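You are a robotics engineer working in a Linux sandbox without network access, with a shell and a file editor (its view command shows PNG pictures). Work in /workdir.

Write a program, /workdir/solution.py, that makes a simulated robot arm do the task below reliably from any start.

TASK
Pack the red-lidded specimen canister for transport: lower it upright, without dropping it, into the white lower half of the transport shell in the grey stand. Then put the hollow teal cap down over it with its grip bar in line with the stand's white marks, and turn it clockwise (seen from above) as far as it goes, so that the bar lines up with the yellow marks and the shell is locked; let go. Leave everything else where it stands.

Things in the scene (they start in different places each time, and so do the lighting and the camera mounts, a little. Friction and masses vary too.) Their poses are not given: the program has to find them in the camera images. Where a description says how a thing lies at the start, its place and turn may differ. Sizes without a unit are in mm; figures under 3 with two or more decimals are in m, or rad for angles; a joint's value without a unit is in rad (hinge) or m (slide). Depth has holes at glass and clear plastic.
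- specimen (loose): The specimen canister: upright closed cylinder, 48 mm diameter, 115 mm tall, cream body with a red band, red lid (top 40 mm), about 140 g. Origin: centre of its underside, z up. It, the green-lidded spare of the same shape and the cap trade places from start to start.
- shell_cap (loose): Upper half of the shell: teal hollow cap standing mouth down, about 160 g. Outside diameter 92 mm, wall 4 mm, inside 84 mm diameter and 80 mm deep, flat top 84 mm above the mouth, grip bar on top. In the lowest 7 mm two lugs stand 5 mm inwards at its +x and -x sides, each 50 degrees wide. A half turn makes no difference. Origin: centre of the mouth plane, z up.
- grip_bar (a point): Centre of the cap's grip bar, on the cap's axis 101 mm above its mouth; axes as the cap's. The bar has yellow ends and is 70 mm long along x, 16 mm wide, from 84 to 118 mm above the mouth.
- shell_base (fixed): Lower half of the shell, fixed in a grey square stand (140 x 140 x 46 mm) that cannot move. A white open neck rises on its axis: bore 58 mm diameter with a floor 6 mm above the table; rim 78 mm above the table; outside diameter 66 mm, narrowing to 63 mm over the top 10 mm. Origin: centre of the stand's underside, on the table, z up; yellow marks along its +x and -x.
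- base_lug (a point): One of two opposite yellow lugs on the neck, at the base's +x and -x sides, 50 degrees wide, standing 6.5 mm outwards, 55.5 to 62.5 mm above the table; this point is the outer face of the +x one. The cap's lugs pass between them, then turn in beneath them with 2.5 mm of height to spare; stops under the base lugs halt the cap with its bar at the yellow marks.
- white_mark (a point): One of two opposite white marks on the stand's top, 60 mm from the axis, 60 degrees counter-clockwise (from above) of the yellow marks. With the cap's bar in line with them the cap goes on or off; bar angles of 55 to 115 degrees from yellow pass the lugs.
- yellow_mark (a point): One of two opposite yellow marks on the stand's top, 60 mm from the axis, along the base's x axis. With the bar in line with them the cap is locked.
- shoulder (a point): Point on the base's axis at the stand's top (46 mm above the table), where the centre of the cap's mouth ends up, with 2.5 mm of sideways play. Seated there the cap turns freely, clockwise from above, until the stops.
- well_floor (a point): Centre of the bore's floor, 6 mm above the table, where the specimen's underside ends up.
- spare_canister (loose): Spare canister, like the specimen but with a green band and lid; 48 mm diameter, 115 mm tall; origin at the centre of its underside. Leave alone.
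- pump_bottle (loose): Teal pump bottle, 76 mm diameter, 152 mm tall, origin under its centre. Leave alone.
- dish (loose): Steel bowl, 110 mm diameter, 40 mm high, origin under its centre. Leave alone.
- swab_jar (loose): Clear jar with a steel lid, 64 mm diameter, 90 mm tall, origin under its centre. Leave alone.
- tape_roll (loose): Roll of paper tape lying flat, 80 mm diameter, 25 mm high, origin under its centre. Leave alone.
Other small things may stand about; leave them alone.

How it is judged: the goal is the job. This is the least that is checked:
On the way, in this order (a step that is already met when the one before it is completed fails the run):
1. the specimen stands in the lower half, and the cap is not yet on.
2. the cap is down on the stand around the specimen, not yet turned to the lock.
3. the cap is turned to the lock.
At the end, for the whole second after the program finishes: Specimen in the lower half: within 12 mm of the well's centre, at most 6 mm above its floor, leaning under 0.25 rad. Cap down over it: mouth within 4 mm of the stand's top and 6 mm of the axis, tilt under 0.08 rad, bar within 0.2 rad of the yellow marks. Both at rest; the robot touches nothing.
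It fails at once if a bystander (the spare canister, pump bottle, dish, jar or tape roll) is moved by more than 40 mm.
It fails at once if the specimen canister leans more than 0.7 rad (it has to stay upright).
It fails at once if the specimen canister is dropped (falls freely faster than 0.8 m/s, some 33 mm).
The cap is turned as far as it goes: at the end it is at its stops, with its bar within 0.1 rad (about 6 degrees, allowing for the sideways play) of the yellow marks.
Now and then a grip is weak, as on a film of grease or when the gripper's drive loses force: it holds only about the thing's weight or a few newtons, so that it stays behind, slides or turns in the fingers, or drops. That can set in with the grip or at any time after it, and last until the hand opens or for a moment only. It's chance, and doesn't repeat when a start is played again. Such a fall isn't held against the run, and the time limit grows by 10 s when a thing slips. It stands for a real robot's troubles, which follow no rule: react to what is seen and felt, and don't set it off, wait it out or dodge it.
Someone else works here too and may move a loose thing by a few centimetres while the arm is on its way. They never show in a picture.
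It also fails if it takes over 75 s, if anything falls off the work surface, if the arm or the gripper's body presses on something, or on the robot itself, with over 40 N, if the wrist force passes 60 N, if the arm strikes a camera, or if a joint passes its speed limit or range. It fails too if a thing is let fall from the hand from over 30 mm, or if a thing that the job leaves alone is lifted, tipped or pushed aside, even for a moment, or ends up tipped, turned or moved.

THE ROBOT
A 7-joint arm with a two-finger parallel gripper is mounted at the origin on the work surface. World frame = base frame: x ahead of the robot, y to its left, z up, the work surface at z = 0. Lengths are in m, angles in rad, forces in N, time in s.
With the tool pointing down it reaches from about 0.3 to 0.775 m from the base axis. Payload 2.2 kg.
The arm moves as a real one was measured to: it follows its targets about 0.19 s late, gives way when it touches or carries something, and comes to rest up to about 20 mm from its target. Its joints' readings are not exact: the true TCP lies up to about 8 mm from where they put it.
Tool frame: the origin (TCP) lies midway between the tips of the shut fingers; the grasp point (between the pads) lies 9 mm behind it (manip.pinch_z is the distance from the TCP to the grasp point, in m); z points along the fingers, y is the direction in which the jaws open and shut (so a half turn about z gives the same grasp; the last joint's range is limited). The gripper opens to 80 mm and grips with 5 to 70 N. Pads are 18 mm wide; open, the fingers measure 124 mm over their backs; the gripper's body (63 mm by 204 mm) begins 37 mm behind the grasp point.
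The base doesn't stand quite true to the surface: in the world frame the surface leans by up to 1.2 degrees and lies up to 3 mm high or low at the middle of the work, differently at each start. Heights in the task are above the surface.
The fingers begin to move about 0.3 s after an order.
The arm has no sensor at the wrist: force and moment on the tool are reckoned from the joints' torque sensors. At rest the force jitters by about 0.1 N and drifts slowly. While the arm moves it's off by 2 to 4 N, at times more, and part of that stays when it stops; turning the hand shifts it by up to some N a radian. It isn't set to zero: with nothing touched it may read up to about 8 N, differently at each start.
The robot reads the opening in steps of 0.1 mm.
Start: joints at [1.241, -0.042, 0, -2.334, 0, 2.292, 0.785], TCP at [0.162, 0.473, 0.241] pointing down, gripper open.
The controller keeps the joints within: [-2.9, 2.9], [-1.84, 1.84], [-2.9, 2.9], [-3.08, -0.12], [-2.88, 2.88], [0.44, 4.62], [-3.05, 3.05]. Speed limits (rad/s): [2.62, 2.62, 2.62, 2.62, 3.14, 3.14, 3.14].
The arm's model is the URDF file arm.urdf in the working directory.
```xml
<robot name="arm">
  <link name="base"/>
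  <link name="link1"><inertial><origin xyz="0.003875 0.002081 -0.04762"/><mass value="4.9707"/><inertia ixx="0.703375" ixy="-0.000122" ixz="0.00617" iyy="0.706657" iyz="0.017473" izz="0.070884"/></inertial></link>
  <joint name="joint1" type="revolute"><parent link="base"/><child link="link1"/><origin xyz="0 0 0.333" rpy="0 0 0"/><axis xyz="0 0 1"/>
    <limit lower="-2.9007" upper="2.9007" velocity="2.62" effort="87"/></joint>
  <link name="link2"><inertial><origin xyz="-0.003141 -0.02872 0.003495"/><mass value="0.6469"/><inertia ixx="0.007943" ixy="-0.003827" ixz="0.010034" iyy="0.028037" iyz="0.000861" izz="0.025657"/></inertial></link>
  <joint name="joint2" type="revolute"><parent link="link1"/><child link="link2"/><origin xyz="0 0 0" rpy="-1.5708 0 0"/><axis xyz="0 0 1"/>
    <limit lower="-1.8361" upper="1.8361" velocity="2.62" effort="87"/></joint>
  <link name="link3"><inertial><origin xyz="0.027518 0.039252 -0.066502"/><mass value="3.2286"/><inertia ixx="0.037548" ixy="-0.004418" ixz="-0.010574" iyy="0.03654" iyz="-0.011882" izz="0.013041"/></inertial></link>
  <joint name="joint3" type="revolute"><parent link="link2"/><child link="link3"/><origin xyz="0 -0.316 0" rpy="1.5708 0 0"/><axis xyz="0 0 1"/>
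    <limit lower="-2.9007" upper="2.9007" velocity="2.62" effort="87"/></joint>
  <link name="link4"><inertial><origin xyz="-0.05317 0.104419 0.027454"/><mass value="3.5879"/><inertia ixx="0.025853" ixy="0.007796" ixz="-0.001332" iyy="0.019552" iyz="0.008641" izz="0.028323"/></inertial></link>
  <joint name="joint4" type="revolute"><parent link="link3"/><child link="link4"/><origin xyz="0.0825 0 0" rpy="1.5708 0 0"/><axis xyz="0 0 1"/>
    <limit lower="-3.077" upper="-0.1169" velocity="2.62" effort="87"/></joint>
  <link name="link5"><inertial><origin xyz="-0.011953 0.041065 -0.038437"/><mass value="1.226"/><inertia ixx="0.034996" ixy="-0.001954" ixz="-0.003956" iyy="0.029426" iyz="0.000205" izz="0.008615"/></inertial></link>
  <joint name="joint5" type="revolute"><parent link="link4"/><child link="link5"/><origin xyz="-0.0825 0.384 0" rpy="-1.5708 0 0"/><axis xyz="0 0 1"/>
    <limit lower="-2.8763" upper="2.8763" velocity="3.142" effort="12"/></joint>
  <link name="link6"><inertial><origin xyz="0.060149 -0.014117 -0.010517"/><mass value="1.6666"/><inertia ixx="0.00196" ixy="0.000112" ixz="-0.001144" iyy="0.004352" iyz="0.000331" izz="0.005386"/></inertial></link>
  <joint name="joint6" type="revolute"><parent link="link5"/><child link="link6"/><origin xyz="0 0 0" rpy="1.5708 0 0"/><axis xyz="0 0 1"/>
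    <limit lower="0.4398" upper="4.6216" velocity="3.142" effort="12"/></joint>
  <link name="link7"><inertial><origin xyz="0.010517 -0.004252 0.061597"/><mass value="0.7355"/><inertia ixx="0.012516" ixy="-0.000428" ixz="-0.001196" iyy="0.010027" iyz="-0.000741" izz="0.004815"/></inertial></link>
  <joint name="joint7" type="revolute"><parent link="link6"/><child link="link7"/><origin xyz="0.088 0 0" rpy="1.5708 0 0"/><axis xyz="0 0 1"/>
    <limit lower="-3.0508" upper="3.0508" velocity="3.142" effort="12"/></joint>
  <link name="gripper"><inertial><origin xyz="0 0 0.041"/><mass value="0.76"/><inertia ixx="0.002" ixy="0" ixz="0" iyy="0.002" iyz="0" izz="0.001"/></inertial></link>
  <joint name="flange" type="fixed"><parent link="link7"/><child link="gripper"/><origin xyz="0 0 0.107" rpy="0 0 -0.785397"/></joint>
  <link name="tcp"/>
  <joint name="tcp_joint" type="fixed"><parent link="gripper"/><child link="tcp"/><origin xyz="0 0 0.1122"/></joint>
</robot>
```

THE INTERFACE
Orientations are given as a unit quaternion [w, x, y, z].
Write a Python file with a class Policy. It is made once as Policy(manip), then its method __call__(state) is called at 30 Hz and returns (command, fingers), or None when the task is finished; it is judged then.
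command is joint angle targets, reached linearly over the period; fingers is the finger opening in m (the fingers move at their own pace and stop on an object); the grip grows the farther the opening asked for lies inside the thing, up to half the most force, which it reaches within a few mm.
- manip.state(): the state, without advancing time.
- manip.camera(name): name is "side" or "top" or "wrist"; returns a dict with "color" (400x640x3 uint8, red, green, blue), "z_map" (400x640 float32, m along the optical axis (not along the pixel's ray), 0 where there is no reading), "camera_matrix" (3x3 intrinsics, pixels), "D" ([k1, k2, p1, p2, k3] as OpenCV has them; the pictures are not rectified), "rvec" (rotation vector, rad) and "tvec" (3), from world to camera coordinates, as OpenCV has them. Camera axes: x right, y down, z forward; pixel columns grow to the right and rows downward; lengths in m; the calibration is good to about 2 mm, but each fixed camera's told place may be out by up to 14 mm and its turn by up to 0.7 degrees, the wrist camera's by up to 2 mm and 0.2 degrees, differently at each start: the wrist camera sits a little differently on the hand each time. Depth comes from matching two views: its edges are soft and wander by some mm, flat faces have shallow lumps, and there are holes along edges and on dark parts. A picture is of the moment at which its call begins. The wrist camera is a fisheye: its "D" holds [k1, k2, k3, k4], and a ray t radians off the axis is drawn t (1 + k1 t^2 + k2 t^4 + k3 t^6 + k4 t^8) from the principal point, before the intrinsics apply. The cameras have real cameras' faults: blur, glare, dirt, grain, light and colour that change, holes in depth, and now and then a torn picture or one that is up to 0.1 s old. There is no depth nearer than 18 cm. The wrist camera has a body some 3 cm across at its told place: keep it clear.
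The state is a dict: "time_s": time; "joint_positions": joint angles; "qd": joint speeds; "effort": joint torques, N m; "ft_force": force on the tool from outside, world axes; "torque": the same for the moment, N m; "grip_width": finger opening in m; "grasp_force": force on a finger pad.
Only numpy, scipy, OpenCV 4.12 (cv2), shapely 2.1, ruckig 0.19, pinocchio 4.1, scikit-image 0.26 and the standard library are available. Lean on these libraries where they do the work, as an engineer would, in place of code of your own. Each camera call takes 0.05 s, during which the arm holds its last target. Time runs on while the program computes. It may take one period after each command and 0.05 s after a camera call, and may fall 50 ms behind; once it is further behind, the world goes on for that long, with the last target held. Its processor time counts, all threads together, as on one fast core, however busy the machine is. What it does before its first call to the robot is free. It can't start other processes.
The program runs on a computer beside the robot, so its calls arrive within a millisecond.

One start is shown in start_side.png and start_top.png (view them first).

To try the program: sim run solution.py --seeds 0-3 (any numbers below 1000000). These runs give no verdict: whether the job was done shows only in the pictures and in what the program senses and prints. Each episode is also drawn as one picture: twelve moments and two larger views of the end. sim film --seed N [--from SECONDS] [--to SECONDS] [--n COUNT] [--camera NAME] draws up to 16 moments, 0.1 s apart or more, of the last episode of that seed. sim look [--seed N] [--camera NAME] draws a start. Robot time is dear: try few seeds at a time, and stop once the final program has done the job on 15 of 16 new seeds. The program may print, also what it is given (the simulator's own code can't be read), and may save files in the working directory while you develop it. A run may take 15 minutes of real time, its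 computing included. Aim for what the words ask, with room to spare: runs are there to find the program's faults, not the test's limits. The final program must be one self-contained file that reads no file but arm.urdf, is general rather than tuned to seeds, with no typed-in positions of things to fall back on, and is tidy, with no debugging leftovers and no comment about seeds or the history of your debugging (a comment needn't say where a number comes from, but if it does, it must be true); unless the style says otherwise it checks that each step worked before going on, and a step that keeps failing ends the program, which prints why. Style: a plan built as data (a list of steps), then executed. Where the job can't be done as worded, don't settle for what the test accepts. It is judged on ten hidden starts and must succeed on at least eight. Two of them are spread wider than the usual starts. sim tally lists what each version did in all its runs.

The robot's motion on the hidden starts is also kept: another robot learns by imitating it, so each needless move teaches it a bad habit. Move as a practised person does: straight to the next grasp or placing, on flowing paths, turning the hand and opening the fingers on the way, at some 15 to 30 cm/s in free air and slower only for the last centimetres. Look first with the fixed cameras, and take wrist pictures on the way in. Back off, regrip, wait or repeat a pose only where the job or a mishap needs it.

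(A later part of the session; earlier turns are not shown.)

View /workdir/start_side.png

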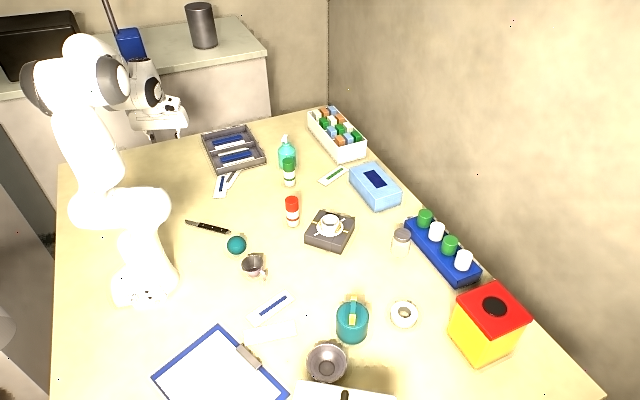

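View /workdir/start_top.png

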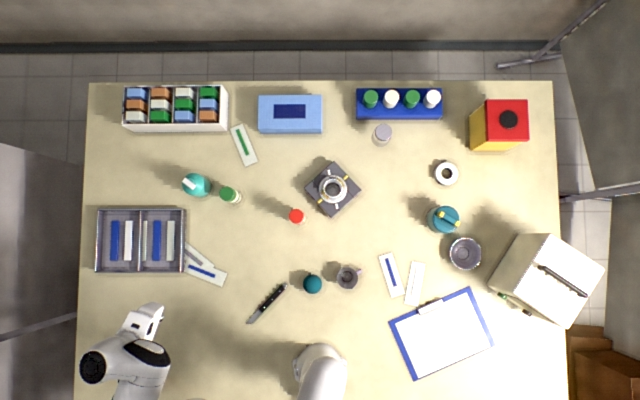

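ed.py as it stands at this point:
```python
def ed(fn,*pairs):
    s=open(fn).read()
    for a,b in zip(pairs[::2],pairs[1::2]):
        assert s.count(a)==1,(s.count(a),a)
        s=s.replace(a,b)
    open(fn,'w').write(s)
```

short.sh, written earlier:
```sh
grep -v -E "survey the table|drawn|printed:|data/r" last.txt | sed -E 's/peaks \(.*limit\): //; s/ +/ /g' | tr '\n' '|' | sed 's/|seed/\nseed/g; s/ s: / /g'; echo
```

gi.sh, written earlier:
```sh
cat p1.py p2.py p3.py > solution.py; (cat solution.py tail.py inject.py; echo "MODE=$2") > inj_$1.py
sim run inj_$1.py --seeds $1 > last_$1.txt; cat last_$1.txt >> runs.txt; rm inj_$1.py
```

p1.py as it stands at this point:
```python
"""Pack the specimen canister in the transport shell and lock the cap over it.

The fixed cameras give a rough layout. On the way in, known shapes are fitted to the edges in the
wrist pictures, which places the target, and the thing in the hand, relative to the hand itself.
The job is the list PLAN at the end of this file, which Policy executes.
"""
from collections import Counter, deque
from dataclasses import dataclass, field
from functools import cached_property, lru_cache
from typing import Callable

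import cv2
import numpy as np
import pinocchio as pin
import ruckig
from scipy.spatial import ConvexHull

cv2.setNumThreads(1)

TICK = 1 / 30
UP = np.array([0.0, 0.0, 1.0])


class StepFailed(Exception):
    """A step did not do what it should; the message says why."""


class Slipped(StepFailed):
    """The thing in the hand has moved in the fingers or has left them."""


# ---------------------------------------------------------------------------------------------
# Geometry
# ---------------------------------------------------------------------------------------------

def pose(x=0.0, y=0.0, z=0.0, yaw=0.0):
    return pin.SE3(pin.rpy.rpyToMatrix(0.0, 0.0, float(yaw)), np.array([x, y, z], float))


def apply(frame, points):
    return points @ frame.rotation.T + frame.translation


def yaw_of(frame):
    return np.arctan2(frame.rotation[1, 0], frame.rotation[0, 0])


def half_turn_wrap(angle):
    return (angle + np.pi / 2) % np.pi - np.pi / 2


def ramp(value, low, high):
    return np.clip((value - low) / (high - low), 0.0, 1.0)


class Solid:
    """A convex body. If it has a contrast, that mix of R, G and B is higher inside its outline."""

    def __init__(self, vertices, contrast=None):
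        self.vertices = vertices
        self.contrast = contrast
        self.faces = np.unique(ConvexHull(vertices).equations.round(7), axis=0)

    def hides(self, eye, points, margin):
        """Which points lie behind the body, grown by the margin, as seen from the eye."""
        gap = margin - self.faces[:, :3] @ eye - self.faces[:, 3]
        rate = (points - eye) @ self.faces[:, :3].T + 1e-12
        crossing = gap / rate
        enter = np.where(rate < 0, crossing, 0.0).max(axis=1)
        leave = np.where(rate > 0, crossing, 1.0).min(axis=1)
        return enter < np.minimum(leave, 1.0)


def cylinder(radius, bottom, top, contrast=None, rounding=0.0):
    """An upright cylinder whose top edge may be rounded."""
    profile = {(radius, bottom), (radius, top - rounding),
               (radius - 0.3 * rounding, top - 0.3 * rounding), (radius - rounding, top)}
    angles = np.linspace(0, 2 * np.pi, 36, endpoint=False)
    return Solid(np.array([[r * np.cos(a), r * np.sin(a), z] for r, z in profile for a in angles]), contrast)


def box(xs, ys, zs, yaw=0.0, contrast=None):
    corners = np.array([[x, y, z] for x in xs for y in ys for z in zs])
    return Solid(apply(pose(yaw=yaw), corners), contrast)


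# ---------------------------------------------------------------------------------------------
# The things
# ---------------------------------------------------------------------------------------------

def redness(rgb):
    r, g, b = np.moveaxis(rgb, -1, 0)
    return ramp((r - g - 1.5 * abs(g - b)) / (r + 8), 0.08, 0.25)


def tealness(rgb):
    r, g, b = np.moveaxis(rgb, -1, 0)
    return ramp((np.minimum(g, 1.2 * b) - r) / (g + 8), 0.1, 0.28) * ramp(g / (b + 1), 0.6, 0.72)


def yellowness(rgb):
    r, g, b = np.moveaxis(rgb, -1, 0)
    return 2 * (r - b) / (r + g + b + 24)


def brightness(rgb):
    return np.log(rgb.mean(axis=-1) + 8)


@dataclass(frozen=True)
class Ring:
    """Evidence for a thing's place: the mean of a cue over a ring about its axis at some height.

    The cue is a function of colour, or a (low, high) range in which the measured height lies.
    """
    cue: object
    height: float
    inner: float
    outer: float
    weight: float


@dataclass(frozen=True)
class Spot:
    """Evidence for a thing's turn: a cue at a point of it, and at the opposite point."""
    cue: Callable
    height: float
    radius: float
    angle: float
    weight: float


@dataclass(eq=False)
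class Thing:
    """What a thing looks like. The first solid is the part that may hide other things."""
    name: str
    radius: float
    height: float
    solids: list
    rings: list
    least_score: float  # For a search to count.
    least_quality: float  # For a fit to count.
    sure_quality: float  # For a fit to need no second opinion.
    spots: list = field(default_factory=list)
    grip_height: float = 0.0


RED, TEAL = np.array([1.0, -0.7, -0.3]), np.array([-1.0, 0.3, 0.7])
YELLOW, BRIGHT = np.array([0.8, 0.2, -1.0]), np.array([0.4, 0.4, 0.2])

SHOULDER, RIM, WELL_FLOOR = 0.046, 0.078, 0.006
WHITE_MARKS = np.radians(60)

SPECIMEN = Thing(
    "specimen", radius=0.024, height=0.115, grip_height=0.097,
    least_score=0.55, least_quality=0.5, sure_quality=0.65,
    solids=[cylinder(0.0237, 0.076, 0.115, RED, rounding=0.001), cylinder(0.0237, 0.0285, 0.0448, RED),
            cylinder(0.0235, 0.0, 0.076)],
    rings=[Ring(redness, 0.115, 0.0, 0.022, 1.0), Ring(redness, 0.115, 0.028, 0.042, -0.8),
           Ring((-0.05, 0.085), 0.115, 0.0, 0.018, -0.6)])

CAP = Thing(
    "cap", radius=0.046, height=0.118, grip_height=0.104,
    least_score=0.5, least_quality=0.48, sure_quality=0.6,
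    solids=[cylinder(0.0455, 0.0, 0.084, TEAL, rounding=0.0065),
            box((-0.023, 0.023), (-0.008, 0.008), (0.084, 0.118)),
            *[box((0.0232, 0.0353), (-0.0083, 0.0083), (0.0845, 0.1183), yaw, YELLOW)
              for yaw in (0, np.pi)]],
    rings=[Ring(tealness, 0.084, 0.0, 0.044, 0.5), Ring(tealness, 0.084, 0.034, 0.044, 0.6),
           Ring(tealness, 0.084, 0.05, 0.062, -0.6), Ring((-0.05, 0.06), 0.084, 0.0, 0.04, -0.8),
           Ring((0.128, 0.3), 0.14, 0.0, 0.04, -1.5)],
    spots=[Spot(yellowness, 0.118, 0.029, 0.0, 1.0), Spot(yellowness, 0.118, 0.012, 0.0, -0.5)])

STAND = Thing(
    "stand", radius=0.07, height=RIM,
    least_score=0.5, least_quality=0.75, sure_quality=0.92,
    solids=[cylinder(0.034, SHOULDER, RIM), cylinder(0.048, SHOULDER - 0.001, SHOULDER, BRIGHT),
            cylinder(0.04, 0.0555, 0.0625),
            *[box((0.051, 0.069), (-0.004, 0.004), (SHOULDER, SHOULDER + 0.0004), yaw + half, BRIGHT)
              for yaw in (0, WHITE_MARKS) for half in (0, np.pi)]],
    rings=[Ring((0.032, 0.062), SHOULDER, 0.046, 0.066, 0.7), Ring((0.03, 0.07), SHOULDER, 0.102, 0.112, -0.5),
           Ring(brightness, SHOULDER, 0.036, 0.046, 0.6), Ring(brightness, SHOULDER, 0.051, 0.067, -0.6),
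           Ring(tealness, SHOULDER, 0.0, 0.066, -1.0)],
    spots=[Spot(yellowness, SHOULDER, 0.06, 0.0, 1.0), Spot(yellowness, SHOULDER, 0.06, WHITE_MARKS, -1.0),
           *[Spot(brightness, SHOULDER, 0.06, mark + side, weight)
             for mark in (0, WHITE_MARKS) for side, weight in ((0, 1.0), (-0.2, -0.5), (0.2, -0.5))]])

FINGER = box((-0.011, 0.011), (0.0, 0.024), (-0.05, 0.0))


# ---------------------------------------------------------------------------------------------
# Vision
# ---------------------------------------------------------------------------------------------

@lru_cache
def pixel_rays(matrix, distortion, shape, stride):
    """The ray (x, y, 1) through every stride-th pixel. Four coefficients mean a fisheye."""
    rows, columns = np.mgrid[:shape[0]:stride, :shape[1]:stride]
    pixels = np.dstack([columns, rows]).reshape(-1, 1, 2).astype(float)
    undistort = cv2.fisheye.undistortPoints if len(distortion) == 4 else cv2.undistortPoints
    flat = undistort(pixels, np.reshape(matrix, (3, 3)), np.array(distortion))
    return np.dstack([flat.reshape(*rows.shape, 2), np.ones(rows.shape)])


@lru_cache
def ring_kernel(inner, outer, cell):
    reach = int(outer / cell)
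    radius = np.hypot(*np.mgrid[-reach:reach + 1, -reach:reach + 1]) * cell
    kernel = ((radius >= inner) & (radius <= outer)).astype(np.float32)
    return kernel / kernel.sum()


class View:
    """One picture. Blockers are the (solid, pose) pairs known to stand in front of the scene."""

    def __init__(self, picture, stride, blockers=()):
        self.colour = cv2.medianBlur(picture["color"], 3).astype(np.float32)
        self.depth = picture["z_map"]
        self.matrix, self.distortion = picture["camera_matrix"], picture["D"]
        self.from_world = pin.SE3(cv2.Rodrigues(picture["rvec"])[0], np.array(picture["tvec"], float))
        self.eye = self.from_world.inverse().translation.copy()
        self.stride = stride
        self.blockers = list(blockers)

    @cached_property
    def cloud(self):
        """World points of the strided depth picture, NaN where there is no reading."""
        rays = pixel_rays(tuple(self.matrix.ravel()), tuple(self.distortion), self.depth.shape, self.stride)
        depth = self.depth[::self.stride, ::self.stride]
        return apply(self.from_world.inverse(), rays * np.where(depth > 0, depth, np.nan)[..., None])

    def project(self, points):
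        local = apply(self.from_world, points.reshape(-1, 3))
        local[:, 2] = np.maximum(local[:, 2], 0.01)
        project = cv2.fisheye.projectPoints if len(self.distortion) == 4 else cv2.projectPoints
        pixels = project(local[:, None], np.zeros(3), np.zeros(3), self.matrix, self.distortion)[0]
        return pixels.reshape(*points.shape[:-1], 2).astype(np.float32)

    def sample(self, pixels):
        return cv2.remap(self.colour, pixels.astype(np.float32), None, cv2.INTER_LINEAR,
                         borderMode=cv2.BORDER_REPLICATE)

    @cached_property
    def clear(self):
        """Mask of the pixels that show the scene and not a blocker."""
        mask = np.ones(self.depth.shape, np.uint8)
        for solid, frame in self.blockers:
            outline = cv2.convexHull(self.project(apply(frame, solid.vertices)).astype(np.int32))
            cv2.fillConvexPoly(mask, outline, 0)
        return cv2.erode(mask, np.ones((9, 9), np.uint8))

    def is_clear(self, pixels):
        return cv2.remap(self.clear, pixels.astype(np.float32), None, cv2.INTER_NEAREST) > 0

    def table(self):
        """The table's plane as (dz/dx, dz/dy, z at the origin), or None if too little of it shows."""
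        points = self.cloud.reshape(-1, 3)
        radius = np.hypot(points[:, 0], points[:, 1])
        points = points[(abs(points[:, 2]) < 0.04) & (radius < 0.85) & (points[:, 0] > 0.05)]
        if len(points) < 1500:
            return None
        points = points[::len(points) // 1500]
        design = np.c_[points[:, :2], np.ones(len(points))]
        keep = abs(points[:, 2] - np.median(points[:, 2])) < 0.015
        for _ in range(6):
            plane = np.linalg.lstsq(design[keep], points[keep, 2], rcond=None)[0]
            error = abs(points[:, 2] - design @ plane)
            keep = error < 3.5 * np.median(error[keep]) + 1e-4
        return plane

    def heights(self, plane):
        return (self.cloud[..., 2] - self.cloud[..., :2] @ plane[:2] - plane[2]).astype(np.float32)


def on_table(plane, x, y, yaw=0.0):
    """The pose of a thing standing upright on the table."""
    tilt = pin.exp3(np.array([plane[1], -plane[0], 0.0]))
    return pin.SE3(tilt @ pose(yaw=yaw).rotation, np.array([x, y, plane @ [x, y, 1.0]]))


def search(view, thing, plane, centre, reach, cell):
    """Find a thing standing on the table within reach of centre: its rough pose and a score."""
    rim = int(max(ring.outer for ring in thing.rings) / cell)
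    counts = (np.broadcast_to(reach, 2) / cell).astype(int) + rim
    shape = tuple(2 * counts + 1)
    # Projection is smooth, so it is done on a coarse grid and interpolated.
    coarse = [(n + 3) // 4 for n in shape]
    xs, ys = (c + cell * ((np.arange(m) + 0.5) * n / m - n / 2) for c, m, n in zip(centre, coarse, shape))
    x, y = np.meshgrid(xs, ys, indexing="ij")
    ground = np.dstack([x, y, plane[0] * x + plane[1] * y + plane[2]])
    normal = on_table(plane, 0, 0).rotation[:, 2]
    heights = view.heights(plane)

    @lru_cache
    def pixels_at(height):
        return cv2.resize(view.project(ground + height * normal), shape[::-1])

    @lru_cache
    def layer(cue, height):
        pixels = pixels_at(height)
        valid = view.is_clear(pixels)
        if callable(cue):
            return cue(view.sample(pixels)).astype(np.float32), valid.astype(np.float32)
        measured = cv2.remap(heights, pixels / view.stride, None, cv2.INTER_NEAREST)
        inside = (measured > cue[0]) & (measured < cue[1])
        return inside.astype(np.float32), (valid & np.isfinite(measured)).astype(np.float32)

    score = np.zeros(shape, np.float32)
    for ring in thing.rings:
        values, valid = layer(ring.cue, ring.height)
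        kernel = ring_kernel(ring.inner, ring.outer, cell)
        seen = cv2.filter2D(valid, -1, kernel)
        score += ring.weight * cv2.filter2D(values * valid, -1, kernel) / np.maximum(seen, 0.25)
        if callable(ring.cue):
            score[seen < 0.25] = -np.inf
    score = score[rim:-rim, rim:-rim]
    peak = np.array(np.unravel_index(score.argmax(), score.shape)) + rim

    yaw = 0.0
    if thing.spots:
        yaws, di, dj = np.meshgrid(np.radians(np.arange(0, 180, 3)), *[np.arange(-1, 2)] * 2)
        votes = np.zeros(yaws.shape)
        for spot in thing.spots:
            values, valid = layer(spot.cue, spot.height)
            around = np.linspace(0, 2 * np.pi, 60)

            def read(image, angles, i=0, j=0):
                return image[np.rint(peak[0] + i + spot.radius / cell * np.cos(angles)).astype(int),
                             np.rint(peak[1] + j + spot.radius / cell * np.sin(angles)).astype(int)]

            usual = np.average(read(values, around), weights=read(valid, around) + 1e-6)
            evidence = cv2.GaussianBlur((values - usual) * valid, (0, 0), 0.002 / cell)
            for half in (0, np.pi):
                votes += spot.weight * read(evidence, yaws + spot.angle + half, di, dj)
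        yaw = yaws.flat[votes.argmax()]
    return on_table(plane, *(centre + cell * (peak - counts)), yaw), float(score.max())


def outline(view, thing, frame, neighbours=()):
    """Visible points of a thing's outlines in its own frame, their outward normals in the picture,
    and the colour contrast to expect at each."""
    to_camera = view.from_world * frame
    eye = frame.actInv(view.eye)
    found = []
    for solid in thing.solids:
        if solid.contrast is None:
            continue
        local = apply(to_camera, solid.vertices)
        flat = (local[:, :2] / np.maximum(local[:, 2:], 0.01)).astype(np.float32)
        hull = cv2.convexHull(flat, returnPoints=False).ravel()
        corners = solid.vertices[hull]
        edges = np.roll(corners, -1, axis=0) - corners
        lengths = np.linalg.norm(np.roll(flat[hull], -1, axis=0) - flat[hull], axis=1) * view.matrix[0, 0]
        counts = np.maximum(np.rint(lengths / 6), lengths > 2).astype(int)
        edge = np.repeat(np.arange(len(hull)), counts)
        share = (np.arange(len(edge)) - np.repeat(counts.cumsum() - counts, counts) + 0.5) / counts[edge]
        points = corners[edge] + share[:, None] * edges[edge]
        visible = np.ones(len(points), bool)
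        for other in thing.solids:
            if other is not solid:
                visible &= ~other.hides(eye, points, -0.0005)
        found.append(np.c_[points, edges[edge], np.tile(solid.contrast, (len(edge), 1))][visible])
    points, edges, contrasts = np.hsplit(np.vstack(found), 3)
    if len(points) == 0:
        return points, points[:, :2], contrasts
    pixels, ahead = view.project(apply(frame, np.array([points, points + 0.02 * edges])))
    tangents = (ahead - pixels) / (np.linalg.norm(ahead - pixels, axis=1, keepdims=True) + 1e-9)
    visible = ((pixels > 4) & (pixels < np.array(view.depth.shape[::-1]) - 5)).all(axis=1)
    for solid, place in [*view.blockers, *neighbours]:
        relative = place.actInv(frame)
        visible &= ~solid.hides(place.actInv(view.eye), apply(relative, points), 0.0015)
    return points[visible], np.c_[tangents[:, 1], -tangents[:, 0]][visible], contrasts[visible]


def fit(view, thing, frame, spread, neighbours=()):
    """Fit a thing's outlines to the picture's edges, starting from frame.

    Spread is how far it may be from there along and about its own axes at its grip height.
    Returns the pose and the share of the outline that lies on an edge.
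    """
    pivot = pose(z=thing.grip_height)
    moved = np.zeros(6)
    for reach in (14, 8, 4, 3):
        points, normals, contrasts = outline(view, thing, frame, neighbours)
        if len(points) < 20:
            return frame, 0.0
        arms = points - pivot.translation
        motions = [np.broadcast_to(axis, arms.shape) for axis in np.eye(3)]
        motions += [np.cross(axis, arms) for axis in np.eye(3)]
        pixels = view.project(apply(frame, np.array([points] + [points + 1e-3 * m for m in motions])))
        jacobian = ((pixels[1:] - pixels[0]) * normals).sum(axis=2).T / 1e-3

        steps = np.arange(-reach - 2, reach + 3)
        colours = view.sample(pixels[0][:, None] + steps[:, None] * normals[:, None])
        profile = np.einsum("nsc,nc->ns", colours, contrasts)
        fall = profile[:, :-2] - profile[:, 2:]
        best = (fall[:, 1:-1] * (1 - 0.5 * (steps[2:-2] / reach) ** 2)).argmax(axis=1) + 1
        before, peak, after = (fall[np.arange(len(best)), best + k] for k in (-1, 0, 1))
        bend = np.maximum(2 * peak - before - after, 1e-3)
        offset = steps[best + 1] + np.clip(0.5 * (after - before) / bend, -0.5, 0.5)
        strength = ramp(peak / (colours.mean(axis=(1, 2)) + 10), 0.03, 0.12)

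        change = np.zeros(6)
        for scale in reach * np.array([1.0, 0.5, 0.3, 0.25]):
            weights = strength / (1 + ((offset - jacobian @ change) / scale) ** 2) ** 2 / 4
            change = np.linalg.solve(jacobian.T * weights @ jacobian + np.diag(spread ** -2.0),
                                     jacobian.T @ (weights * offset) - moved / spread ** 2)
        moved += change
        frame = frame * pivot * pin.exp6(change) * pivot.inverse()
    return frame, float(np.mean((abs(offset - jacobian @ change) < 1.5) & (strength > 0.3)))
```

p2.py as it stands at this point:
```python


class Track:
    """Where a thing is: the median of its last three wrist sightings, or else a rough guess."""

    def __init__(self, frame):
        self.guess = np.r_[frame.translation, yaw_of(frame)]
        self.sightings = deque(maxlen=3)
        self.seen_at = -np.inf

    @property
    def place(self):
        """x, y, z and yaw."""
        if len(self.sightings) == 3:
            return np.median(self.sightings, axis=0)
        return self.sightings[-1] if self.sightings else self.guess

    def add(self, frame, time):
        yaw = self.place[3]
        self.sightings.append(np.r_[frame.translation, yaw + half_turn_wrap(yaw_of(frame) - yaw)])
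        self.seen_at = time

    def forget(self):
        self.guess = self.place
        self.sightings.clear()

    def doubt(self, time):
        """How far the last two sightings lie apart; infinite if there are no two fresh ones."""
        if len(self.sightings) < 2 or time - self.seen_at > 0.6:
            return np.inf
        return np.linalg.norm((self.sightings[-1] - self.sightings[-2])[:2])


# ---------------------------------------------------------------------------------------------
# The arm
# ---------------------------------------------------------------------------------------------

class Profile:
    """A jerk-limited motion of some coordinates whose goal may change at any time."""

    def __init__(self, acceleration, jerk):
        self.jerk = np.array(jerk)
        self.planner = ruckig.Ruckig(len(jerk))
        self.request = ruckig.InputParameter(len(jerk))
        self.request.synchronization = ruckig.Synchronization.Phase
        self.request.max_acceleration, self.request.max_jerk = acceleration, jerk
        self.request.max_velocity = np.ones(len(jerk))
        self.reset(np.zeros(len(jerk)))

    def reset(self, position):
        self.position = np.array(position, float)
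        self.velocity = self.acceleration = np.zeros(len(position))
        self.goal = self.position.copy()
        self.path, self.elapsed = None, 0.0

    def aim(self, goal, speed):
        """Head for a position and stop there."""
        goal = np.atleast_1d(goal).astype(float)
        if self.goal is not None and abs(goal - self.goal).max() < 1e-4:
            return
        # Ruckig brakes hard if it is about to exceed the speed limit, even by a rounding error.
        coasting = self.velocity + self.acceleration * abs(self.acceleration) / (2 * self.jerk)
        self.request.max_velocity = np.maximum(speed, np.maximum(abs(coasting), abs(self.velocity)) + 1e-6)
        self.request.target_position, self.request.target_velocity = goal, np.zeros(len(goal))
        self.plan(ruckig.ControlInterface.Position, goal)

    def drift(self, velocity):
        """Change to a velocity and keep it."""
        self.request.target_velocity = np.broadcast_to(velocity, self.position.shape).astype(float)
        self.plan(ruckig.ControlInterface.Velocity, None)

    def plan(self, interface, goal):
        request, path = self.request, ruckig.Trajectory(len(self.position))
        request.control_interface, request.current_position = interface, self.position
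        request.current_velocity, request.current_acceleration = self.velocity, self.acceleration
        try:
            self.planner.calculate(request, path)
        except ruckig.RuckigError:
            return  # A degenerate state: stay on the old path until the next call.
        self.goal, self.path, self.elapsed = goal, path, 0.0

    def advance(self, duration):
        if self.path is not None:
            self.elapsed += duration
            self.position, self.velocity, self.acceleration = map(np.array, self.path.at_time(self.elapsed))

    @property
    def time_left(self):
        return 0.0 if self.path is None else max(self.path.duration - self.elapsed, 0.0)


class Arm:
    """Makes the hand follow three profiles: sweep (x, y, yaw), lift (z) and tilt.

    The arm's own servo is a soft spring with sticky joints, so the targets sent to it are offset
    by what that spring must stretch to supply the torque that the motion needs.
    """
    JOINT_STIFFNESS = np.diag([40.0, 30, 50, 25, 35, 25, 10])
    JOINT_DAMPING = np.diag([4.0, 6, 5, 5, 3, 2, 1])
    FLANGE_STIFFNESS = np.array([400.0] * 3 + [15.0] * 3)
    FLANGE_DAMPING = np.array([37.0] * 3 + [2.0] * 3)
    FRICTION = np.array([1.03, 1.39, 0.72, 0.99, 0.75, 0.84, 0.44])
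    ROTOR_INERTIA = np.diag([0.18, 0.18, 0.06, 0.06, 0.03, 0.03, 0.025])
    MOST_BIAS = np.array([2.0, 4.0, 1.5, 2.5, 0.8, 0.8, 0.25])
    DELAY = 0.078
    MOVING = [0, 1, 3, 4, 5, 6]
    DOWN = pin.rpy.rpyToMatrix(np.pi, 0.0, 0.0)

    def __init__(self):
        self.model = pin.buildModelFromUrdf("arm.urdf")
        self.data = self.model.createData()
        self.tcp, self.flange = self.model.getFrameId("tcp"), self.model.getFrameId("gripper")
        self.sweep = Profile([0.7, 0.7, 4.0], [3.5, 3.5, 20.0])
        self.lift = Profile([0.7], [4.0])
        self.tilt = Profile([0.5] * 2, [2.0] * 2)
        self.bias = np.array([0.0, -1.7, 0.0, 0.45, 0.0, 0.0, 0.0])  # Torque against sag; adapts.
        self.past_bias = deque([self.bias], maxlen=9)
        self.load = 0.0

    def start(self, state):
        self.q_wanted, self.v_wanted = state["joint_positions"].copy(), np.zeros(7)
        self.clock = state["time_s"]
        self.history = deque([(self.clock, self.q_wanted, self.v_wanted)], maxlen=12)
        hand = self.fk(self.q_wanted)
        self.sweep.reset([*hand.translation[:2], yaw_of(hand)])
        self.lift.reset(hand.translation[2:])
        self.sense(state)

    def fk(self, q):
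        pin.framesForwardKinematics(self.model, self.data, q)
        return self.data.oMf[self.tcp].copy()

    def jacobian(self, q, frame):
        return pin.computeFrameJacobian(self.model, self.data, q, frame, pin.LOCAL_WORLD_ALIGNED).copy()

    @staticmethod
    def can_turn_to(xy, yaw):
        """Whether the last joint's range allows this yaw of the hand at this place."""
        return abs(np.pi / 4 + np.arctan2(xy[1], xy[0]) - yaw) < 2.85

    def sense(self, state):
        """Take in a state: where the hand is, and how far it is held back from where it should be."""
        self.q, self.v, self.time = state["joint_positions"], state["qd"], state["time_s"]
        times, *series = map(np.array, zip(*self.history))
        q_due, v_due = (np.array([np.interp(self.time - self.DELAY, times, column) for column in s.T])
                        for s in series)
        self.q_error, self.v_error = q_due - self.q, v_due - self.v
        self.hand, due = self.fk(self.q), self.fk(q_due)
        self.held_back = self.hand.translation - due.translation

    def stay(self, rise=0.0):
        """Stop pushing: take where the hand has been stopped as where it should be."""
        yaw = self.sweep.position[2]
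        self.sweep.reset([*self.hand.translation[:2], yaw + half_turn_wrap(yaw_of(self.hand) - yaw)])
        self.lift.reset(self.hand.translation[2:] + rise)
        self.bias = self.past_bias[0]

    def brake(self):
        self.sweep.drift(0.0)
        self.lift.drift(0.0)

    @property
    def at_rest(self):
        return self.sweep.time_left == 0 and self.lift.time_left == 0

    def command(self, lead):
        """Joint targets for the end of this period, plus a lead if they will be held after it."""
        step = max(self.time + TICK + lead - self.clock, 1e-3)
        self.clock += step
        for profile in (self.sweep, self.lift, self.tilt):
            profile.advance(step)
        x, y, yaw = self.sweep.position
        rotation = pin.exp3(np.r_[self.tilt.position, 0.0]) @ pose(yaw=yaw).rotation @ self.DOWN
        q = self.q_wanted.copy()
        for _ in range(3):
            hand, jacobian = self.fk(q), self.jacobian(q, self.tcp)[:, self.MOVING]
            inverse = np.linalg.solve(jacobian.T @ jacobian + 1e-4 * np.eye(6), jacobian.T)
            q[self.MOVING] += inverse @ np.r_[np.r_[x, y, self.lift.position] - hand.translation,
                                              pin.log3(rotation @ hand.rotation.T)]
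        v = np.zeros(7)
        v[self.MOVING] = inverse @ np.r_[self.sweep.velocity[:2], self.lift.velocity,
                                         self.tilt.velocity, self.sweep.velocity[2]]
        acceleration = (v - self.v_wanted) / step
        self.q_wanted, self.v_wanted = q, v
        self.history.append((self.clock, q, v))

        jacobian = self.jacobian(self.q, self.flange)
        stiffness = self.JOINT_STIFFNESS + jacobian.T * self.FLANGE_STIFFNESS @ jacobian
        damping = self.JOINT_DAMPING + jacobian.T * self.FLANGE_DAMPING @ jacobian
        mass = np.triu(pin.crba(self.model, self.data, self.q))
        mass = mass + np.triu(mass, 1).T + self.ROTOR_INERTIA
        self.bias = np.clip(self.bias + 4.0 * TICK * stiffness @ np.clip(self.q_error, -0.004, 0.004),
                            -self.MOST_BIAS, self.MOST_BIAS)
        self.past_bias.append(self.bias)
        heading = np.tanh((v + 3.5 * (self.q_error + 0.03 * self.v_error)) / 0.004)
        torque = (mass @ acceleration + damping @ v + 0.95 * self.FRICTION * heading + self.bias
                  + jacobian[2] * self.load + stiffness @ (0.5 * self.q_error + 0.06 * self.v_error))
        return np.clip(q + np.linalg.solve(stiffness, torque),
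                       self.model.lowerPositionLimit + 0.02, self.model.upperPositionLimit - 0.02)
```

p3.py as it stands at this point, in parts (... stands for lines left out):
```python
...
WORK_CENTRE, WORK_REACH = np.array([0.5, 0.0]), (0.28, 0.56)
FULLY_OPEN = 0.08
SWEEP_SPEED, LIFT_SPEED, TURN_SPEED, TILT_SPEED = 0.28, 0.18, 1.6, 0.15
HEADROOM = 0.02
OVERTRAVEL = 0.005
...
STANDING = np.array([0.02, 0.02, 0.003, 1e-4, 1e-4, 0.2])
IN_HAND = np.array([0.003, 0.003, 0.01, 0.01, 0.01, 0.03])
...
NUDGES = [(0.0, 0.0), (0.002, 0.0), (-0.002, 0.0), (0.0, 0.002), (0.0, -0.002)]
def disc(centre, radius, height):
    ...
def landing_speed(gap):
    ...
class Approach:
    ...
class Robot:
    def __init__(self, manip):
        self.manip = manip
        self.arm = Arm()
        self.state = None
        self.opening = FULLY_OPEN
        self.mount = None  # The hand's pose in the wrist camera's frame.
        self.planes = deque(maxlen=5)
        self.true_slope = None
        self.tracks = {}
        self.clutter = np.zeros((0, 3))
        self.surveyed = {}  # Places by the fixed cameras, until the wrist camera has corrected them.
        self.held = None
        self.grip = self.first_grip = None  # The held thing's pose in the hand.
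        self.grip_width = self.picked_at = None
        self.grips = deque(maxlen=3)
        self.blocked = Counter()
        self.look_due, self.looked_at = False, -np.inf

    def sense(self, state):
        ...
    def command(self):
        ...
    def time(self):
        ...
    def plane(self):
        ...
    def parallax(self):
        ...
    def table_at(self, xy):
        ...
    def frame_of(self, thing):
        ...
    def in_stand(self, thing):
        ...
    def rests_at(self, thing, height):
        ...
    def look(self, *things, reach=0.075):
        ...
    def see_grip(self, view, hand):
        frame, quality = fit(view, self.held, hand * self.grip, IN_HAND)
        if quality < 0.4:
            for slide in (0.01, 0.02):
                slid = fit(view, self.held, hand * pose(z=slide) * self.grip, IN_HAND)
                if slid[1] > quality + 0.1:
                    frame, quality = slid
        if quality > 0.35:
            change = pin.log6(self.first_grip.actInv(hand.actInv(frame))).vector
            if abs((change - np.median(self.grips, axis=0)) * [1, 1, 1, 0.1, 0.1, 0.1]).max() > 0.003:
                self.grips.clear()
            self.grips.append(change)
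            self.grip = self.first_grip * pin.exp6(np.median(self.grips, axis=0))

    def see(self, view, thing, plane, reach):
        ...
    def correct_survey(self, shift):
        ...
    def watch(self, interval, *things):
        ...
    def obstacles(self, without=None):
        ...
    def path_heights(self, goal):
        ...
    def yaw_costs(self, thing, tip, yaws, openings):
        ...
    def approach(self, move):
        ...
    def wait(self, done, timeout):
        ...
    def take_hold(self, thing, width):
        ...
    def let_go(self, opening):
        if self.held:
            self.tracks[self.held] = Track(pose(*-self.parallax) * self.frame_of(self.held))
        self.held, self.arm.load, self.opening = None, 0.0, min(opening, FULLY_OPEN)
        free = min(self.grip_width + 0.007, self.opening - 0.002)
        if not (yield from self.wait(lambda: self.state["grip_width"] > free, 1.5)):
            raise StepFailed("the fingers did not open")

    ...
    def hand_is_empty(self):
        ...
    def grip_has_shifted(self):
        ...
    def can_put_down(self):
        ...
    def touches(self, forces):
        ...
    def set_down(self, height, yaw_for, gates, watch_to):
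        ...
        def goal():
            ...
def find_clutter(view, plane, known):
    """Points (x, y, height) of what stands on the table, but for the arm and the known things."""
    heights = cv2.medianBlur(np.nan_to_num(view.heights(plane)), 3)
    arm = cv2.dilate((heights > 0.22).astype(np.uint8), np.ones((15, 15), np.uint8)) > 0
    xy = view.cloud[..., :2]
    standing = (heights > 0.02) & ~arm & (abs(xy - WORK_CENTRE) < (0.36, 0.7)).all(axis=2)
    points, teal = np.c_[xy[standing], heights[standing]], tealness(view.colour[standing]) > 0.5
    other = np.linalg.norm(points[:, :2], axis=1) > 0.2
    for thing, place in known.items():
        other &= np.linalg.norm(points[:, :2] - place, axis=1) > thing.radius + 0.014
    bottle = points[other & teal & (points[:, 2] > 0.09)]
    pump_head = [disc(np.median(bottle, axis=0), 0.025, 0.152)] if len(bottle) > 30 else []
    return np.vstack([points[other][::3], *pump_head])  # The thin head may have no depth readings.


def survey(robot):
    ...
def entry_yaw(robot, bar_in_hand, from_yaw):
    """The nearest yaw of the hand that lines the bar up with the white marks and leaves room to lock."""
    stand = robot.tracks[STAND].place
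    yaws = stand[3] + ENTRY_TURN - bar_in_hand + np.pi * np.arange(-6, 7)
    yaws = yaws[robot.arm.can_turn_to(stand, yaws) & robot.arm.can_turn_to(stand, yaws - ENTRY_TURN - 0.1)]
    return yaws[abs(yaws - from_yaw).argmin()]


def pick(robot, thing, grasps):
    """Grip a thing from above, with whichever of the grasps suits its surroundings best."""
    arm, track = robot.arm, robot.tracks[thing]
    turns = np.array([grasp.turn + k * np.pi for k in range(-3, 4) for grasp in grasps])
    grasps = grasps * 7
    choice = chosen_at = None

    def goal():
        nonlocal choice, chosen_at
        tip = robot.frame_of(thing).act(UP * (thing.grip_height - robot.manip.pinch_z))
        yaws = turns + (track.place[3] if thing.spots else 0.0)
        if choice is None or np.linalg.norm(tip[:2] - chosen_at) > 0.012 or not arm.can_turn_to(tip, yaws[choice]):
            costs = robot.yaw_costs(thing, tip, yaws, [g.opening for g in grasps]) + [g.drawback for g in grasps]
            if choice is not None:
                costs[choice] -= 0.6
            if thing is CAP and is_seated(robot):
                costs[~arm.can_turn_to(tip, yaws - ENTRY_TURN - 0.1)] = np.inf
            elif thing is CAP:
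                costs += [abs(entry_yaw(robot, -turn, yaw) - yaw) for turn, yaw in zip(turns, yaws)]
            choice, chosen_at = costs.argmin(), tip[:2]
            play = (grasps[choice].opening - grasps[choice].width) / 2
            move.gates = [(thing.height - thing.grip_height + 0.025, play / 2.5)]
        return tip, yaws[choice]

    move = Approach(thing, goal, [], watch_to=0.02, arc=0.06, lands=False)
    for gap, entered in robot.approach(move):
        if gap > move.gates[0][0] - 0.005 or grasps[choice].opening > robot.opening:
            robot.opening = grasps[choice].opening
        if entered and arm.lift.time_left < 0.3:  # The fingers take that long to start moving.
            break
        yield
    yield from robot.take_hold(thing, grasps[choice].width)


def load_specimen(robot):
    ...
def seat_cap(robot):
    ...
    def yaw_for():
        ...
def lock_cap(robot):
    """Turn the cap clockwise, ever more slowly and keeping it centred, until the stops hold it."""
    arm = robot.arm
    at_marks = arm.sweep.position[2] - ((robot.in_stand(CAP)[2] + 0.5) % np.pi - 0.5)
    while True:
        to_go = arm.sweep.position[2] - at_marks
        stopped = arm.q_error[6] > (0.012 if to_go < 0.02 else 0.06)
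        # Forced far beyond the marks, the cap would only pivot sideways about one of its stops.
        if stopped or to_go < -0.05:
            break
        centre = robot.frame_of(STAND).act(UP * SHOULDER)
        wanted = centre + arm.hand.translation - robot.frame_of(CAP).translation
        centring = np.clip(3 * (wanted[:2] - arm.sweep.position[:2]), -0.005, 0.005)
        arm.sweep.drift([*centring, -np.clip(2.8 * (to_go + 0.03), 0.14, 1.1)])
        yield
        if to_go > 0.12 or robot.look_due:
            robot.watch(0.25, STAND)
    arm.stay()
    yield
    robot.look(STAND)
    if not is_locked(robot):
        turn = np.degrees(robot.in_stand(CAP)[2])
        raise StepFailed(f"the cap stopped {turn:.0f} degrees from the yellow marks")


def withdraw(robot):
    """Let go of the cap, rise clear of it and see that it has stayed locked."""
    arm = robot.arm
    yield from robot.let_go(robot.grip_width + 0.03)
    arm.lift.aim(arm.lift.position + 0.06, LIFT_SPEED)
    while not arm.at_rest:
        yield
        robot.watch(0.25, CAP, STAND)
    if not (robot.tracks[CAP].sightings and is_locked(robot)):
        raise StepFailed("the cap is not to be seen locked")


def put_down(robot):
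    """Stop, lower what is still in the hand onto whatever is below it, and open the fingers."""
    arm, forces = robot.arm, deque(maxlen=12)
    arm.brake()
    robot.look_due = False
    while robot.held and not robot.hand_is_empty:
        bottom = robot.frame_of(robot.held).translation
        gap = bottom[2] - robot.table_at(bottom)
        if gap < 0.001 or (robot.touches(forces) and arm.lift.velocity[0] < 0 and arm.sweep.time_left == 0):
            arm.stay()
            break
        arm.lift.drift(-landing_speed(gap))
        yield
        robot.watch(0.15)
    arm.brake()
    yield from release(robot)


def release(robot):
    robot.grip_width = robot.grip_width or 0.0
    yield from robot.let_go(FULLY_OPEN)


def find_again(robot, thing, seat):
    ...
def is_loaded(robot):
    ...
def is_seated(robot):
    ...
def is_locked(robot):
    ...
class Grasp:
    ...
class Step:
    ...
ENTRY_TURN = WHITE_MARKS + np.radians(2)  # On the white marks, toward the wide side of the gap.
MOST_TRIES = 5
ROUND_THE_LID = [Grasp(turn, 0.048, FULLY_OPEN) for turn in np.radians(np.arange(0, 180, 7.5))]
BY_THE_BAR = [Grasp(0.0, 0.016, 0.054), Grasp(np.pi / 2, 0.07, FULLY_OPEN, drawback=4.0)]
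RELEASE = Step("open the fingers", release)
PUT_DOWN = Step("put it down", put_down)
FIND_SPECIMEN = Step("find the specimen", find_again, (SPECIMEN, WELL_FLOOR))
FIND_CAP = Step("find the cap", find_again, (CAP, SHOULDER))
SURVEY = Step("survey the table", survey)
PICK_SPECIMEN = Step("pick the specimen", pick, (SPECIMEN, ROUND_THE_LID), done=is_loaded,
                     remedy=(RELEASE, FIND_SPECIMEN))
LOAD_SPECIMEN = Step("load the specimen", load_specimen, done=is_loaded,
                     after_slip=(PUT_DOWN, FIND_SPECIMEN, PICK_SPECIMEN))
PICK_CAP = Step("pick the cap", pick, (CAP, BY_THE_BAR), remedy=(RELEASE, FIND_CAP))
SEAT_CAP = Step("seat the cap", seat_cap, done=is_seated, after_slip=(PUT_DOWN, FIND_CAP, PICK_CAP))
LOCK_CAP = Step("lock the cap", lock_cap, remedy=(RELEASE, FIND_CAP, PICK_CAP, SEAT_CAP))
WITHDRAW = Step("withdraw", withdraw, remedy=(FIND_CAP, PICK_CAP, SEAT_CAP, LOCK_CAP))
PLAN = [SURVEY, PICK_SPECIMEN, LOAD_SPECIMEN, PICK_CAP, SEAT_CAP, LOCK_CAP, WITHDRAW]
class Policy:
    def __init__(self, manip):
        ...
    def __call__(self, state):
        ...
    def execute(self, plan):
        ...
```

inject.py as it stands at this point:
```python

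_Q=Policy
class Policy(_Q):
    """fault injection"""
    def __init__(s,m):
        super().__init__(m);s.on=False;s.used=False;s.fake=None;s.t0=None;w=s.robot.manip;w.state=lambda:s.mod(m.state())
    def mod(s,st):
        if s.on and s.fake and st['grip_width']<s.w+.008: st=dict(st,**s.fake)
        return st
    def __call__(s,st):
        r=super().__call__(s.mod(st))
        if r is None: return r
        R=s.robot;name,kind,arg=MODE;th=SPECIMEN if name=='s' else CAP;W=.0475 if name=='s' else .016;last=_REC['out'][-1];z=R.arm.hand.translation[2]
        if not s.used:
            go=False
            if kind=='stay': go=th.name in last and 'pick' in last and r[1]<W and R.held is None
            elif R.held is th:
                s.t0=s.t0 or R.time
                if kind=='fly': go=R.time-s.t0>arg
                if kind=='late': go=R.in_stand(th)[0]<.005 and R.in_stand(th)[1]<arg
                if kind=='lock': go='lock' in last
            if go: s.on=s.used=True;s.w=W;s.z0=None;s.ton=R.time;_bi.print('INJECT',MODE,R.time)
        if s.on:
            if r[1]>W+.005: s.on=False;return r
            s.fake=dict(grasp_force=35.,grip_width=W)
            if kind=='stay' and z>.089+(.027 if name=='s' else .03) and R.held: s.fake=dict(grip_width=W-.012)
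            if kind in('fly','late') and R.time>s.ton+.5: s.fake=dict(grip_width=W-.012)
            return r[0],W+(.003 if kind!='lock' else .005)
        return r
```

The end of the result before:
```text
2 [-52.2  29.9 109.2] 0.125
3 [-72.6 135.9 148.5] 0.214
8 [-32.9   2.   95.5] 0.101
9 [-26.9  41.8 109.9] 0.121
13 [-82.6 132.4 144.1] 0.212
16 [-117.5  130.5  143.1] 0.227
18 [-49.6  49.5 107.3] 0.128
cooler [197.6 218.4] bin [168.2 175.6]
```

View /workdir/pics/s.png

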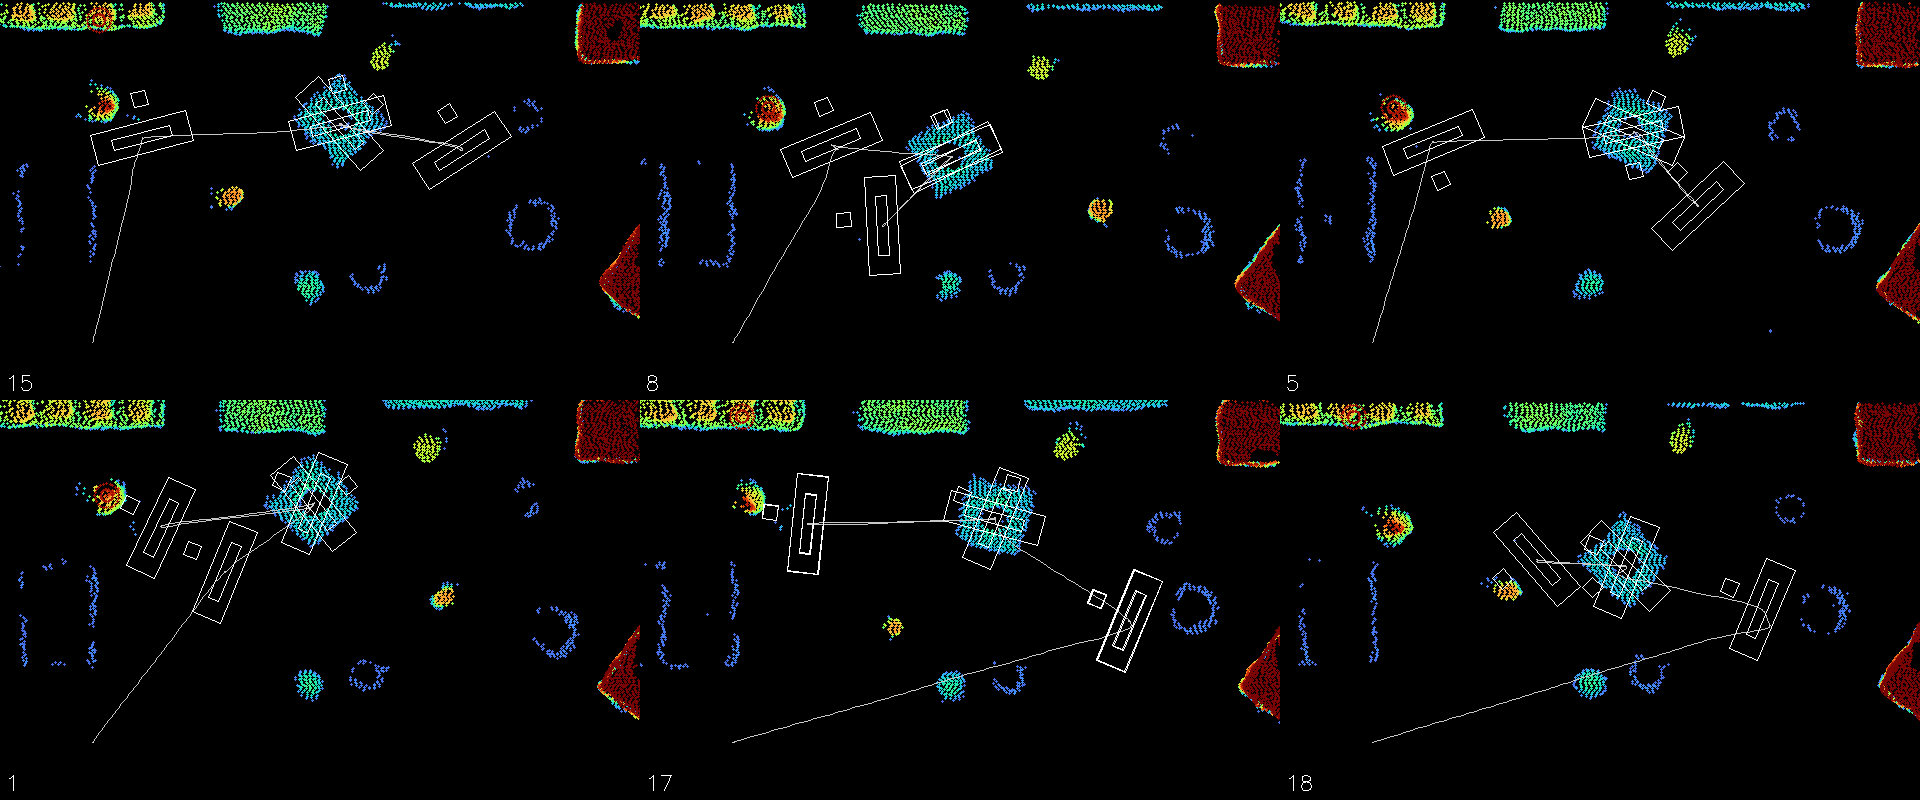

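```bash
cd /workdir; python3 - <<'E'
from ed import ed
ed('p1.py',"from scipy.spatial import ConvexHull","from scipy.spatial import ConvexHull, KDTree")
ed('p2.py',
"""        for profile in (self.sweep, self.lift, self.tilt):
            profile.advance(step)
""","""        for profile in (self.sweep, self.lift, self.tilt):
            profile.advance(step * self.pace)
""",
"""        acceleration = (v - self.v_wanted) / step
""","""        self.pace = 1 / max(1.0, (abs(v) / (0.7 * self.model.velocityLimit)).max())
        v *= self.pace
        acceleration = (v - self.v_wanted) / step
""",
"        self.load = 0.0\n","        self.load = 0.0\n        self.pace = 1.0  # Below 1 while the profiles would turn a joint too fast.\n")
ed('p3.py',
"""    bottle = points[other & teal & (points[:, 2] > 0.09)]
    pump_head = [disc(np.median(bottle, axis=0), 0.025, 0.152)] if len(bottle) > 30 else []
    return np.vstack([points[other][::3], *pump_head])  # The thin head may have no depth readings.
""","""    clutter = points[other][::3]
    # The bottle is the largest tall teal patch. Its thin pump head may have no depth readings.
    tall_teal = points[other & teal & (points[:, 2] > 0.09), :2]
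    if len(tall_teal) > 30:
        bottle = tall_teal[max(KDTree(tall_teal).query_ball_point(tall_teal[::4], 0.04), key=len)]
        clutter = np.vstack([clutter, disc(bottle.mean(axis=0), 0.025, 0.152)])
    return clutter
""",
"""        if quality < 0.4:
            for slide in (0.01, 0.02):
                slid = fit(view, self.held, hand * pose(z=slide) * self.grip, IN_HAND, neighbours)
""","""        if quality < 0.48:
            twists = [pose(yaw=-0.15), pose(yaw=0.15)] if self.held.spots else []
            for slip in [pose(z=0.01), pose(z=0.02), *twists]:
                slid = fit(view, self.held, hand * slip * self.grip, IN_HAND, neighbours)
""",
"""    at_marks = arm.sweep.position[2] - ((robot.in_stand(CAP)[2] + 0.5) % np.pi - 0.5)
    while True:
        to_go = arm.sweep.position[2] - at_marks
""","""    while arm.can_turn_to(arm.hand.translation, arm.sweep.position[2]):
        ahead = half_turn_wrap(arm.sweep.position[2] - yaw_of(arm.hand))
        to_go = (robot.in_stand(CAP)[2] + 0.5) % np.pi - 0.5 + ahead
""",
"""        if gap < 0.001 or (robot.touches(forces) and arm.lift.velocity[0] < 0 and arm.sweep.time_left == 0):
            arm.stay()
            break
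""","""        if gap < 0.001:
            break
        if robot.touches(forces) and arm.lift.velocity[0] < 0 and arm.sweep.time_left == 0:
            arm.stay()
            break
""",
"""    robot.grip_width = robot.grip_width or 0.0
    yield from robot.let_go(FULLY_OPEN)
""","""    \"\"\"Stop and open the fingers.\"\"\"
    robot.arm.brake()
    yield from robot.let_go(FULLY_OPEN)
""",
"    arm.brake()\n    yield from release(robot)","    yield from release(robot)",
"free = min(self.grip_width + 0.007, self.opening - 0.002)","free = min(max(self.grip_width, self.state[\"grip_width\"]) + 0.007, self.opening - 0.002)",
"        self.grip_width = self.picked_at = None\n","        self.grip_width, self.picked_at = 0.0, None\n",
"""        arm, track = robot.arm, robot.tracks[thing]""" if False else "    arm = robot.arm\n    arm.brake()\n    x, y, _, yaw","    arm = robot.arm\n    x, y, _, yaw",
"- ENTRY_TURN - 0.1)] = np.inf","- ENTRY_TURN - 0.2)] = np.inf","yaws - ENTRY_TURN - 0.1)]\n","yaws - ENTRY_TURN - 0.2)]\n")
s=open('inject.py').read()
s=s.replace("super().__init__(m);s.on","NUDGES[0]=(MODE[2],0) if MODE[1]=='off' else (0,0);super().__init__(m);s.on")
open('inject.py','w').write(s)
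E
sh gi.sh 20 "('s','late',0.045)"; sh gi.sh 21 "('c','late',0.085)"; sh gi.sh 22 "('c','lock',0)"; sh gi.sh 23 "('c','off',0.0065)"; cat last_2[0-3].txt > last.txt; sh short.sh
```

```text
seed 20: ran (19.38 s, 0.65 s of it while the program computed)| {'wrist_N': 4.17, 'joint_speed': 0.53}; upsets: ['specimen was moved 26 mm at 1.7 s']| 0.3 pick the specimen| 3.8 load the specimen| INJECT ('s', 'late', 0.045) 7.0583| 8.0 pick the cap| 11.0 seat the cap| 14.4 lock the cap| 16.3 withdraw| 17.5 locked, 0.4 mm off the axis, bar 0.4 degrees from the yellow marks|1 run
seed 21: ran (19.98 s, 0.62 s of it while the program computed)| {'wrist_N': 15.91, 'joint_speed': 0.7}| 0.3 pick the specimen| 5.1 load the specimen| 9.1 pick the cap| 11.9 seat the cap| INJECT ('c', 'late', 0.085) 14.2917| 14.8 lock the cap| 17.0 withdraw| 18.2 locked, 0.6 mm off the axis, bar 0.5 degrees from the yellow marks|1 run
seed 22: ran (19.42 s, 0.69 s of it while the program computed)| {'wrist_N': 5.2, 'joint_speed': 0.41}| 0.3 pick the specimen| 3.4 load the specimen| 7.7 pick the cap| 10.7 seat the cap| 14.1 lock the cap| INJECT ('c', 'lock', 0) 14.0583| 16.3 withdraw| 17.6 locked, 1.0 mm off the axis, bar 0.2 degrees from the yellow marks|1 run
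seed 23: ran (23.42 s, 0.69 s of it while the program computed)| {'wrist_N': 16.23, 'joint_speed': 0.4}; upsets: ['specimen was moved 27 mm at 2.9 s']| 0.3 pick the specimen| 5.1 load the specimen| 7.0 the specimen stopped 72 mm short| 7.0 load the specimen| 9.2 pick the cap| 12.7 seat the cap| 16.4 the cap stopped 16 mm short| 16.4 seat the cap| 18.4 lock the cap| 20.2 withdraw| 21.6 locked, 0.3 mm off the axis, bar 0.1 degrees from the yellow marks|1 run|
```

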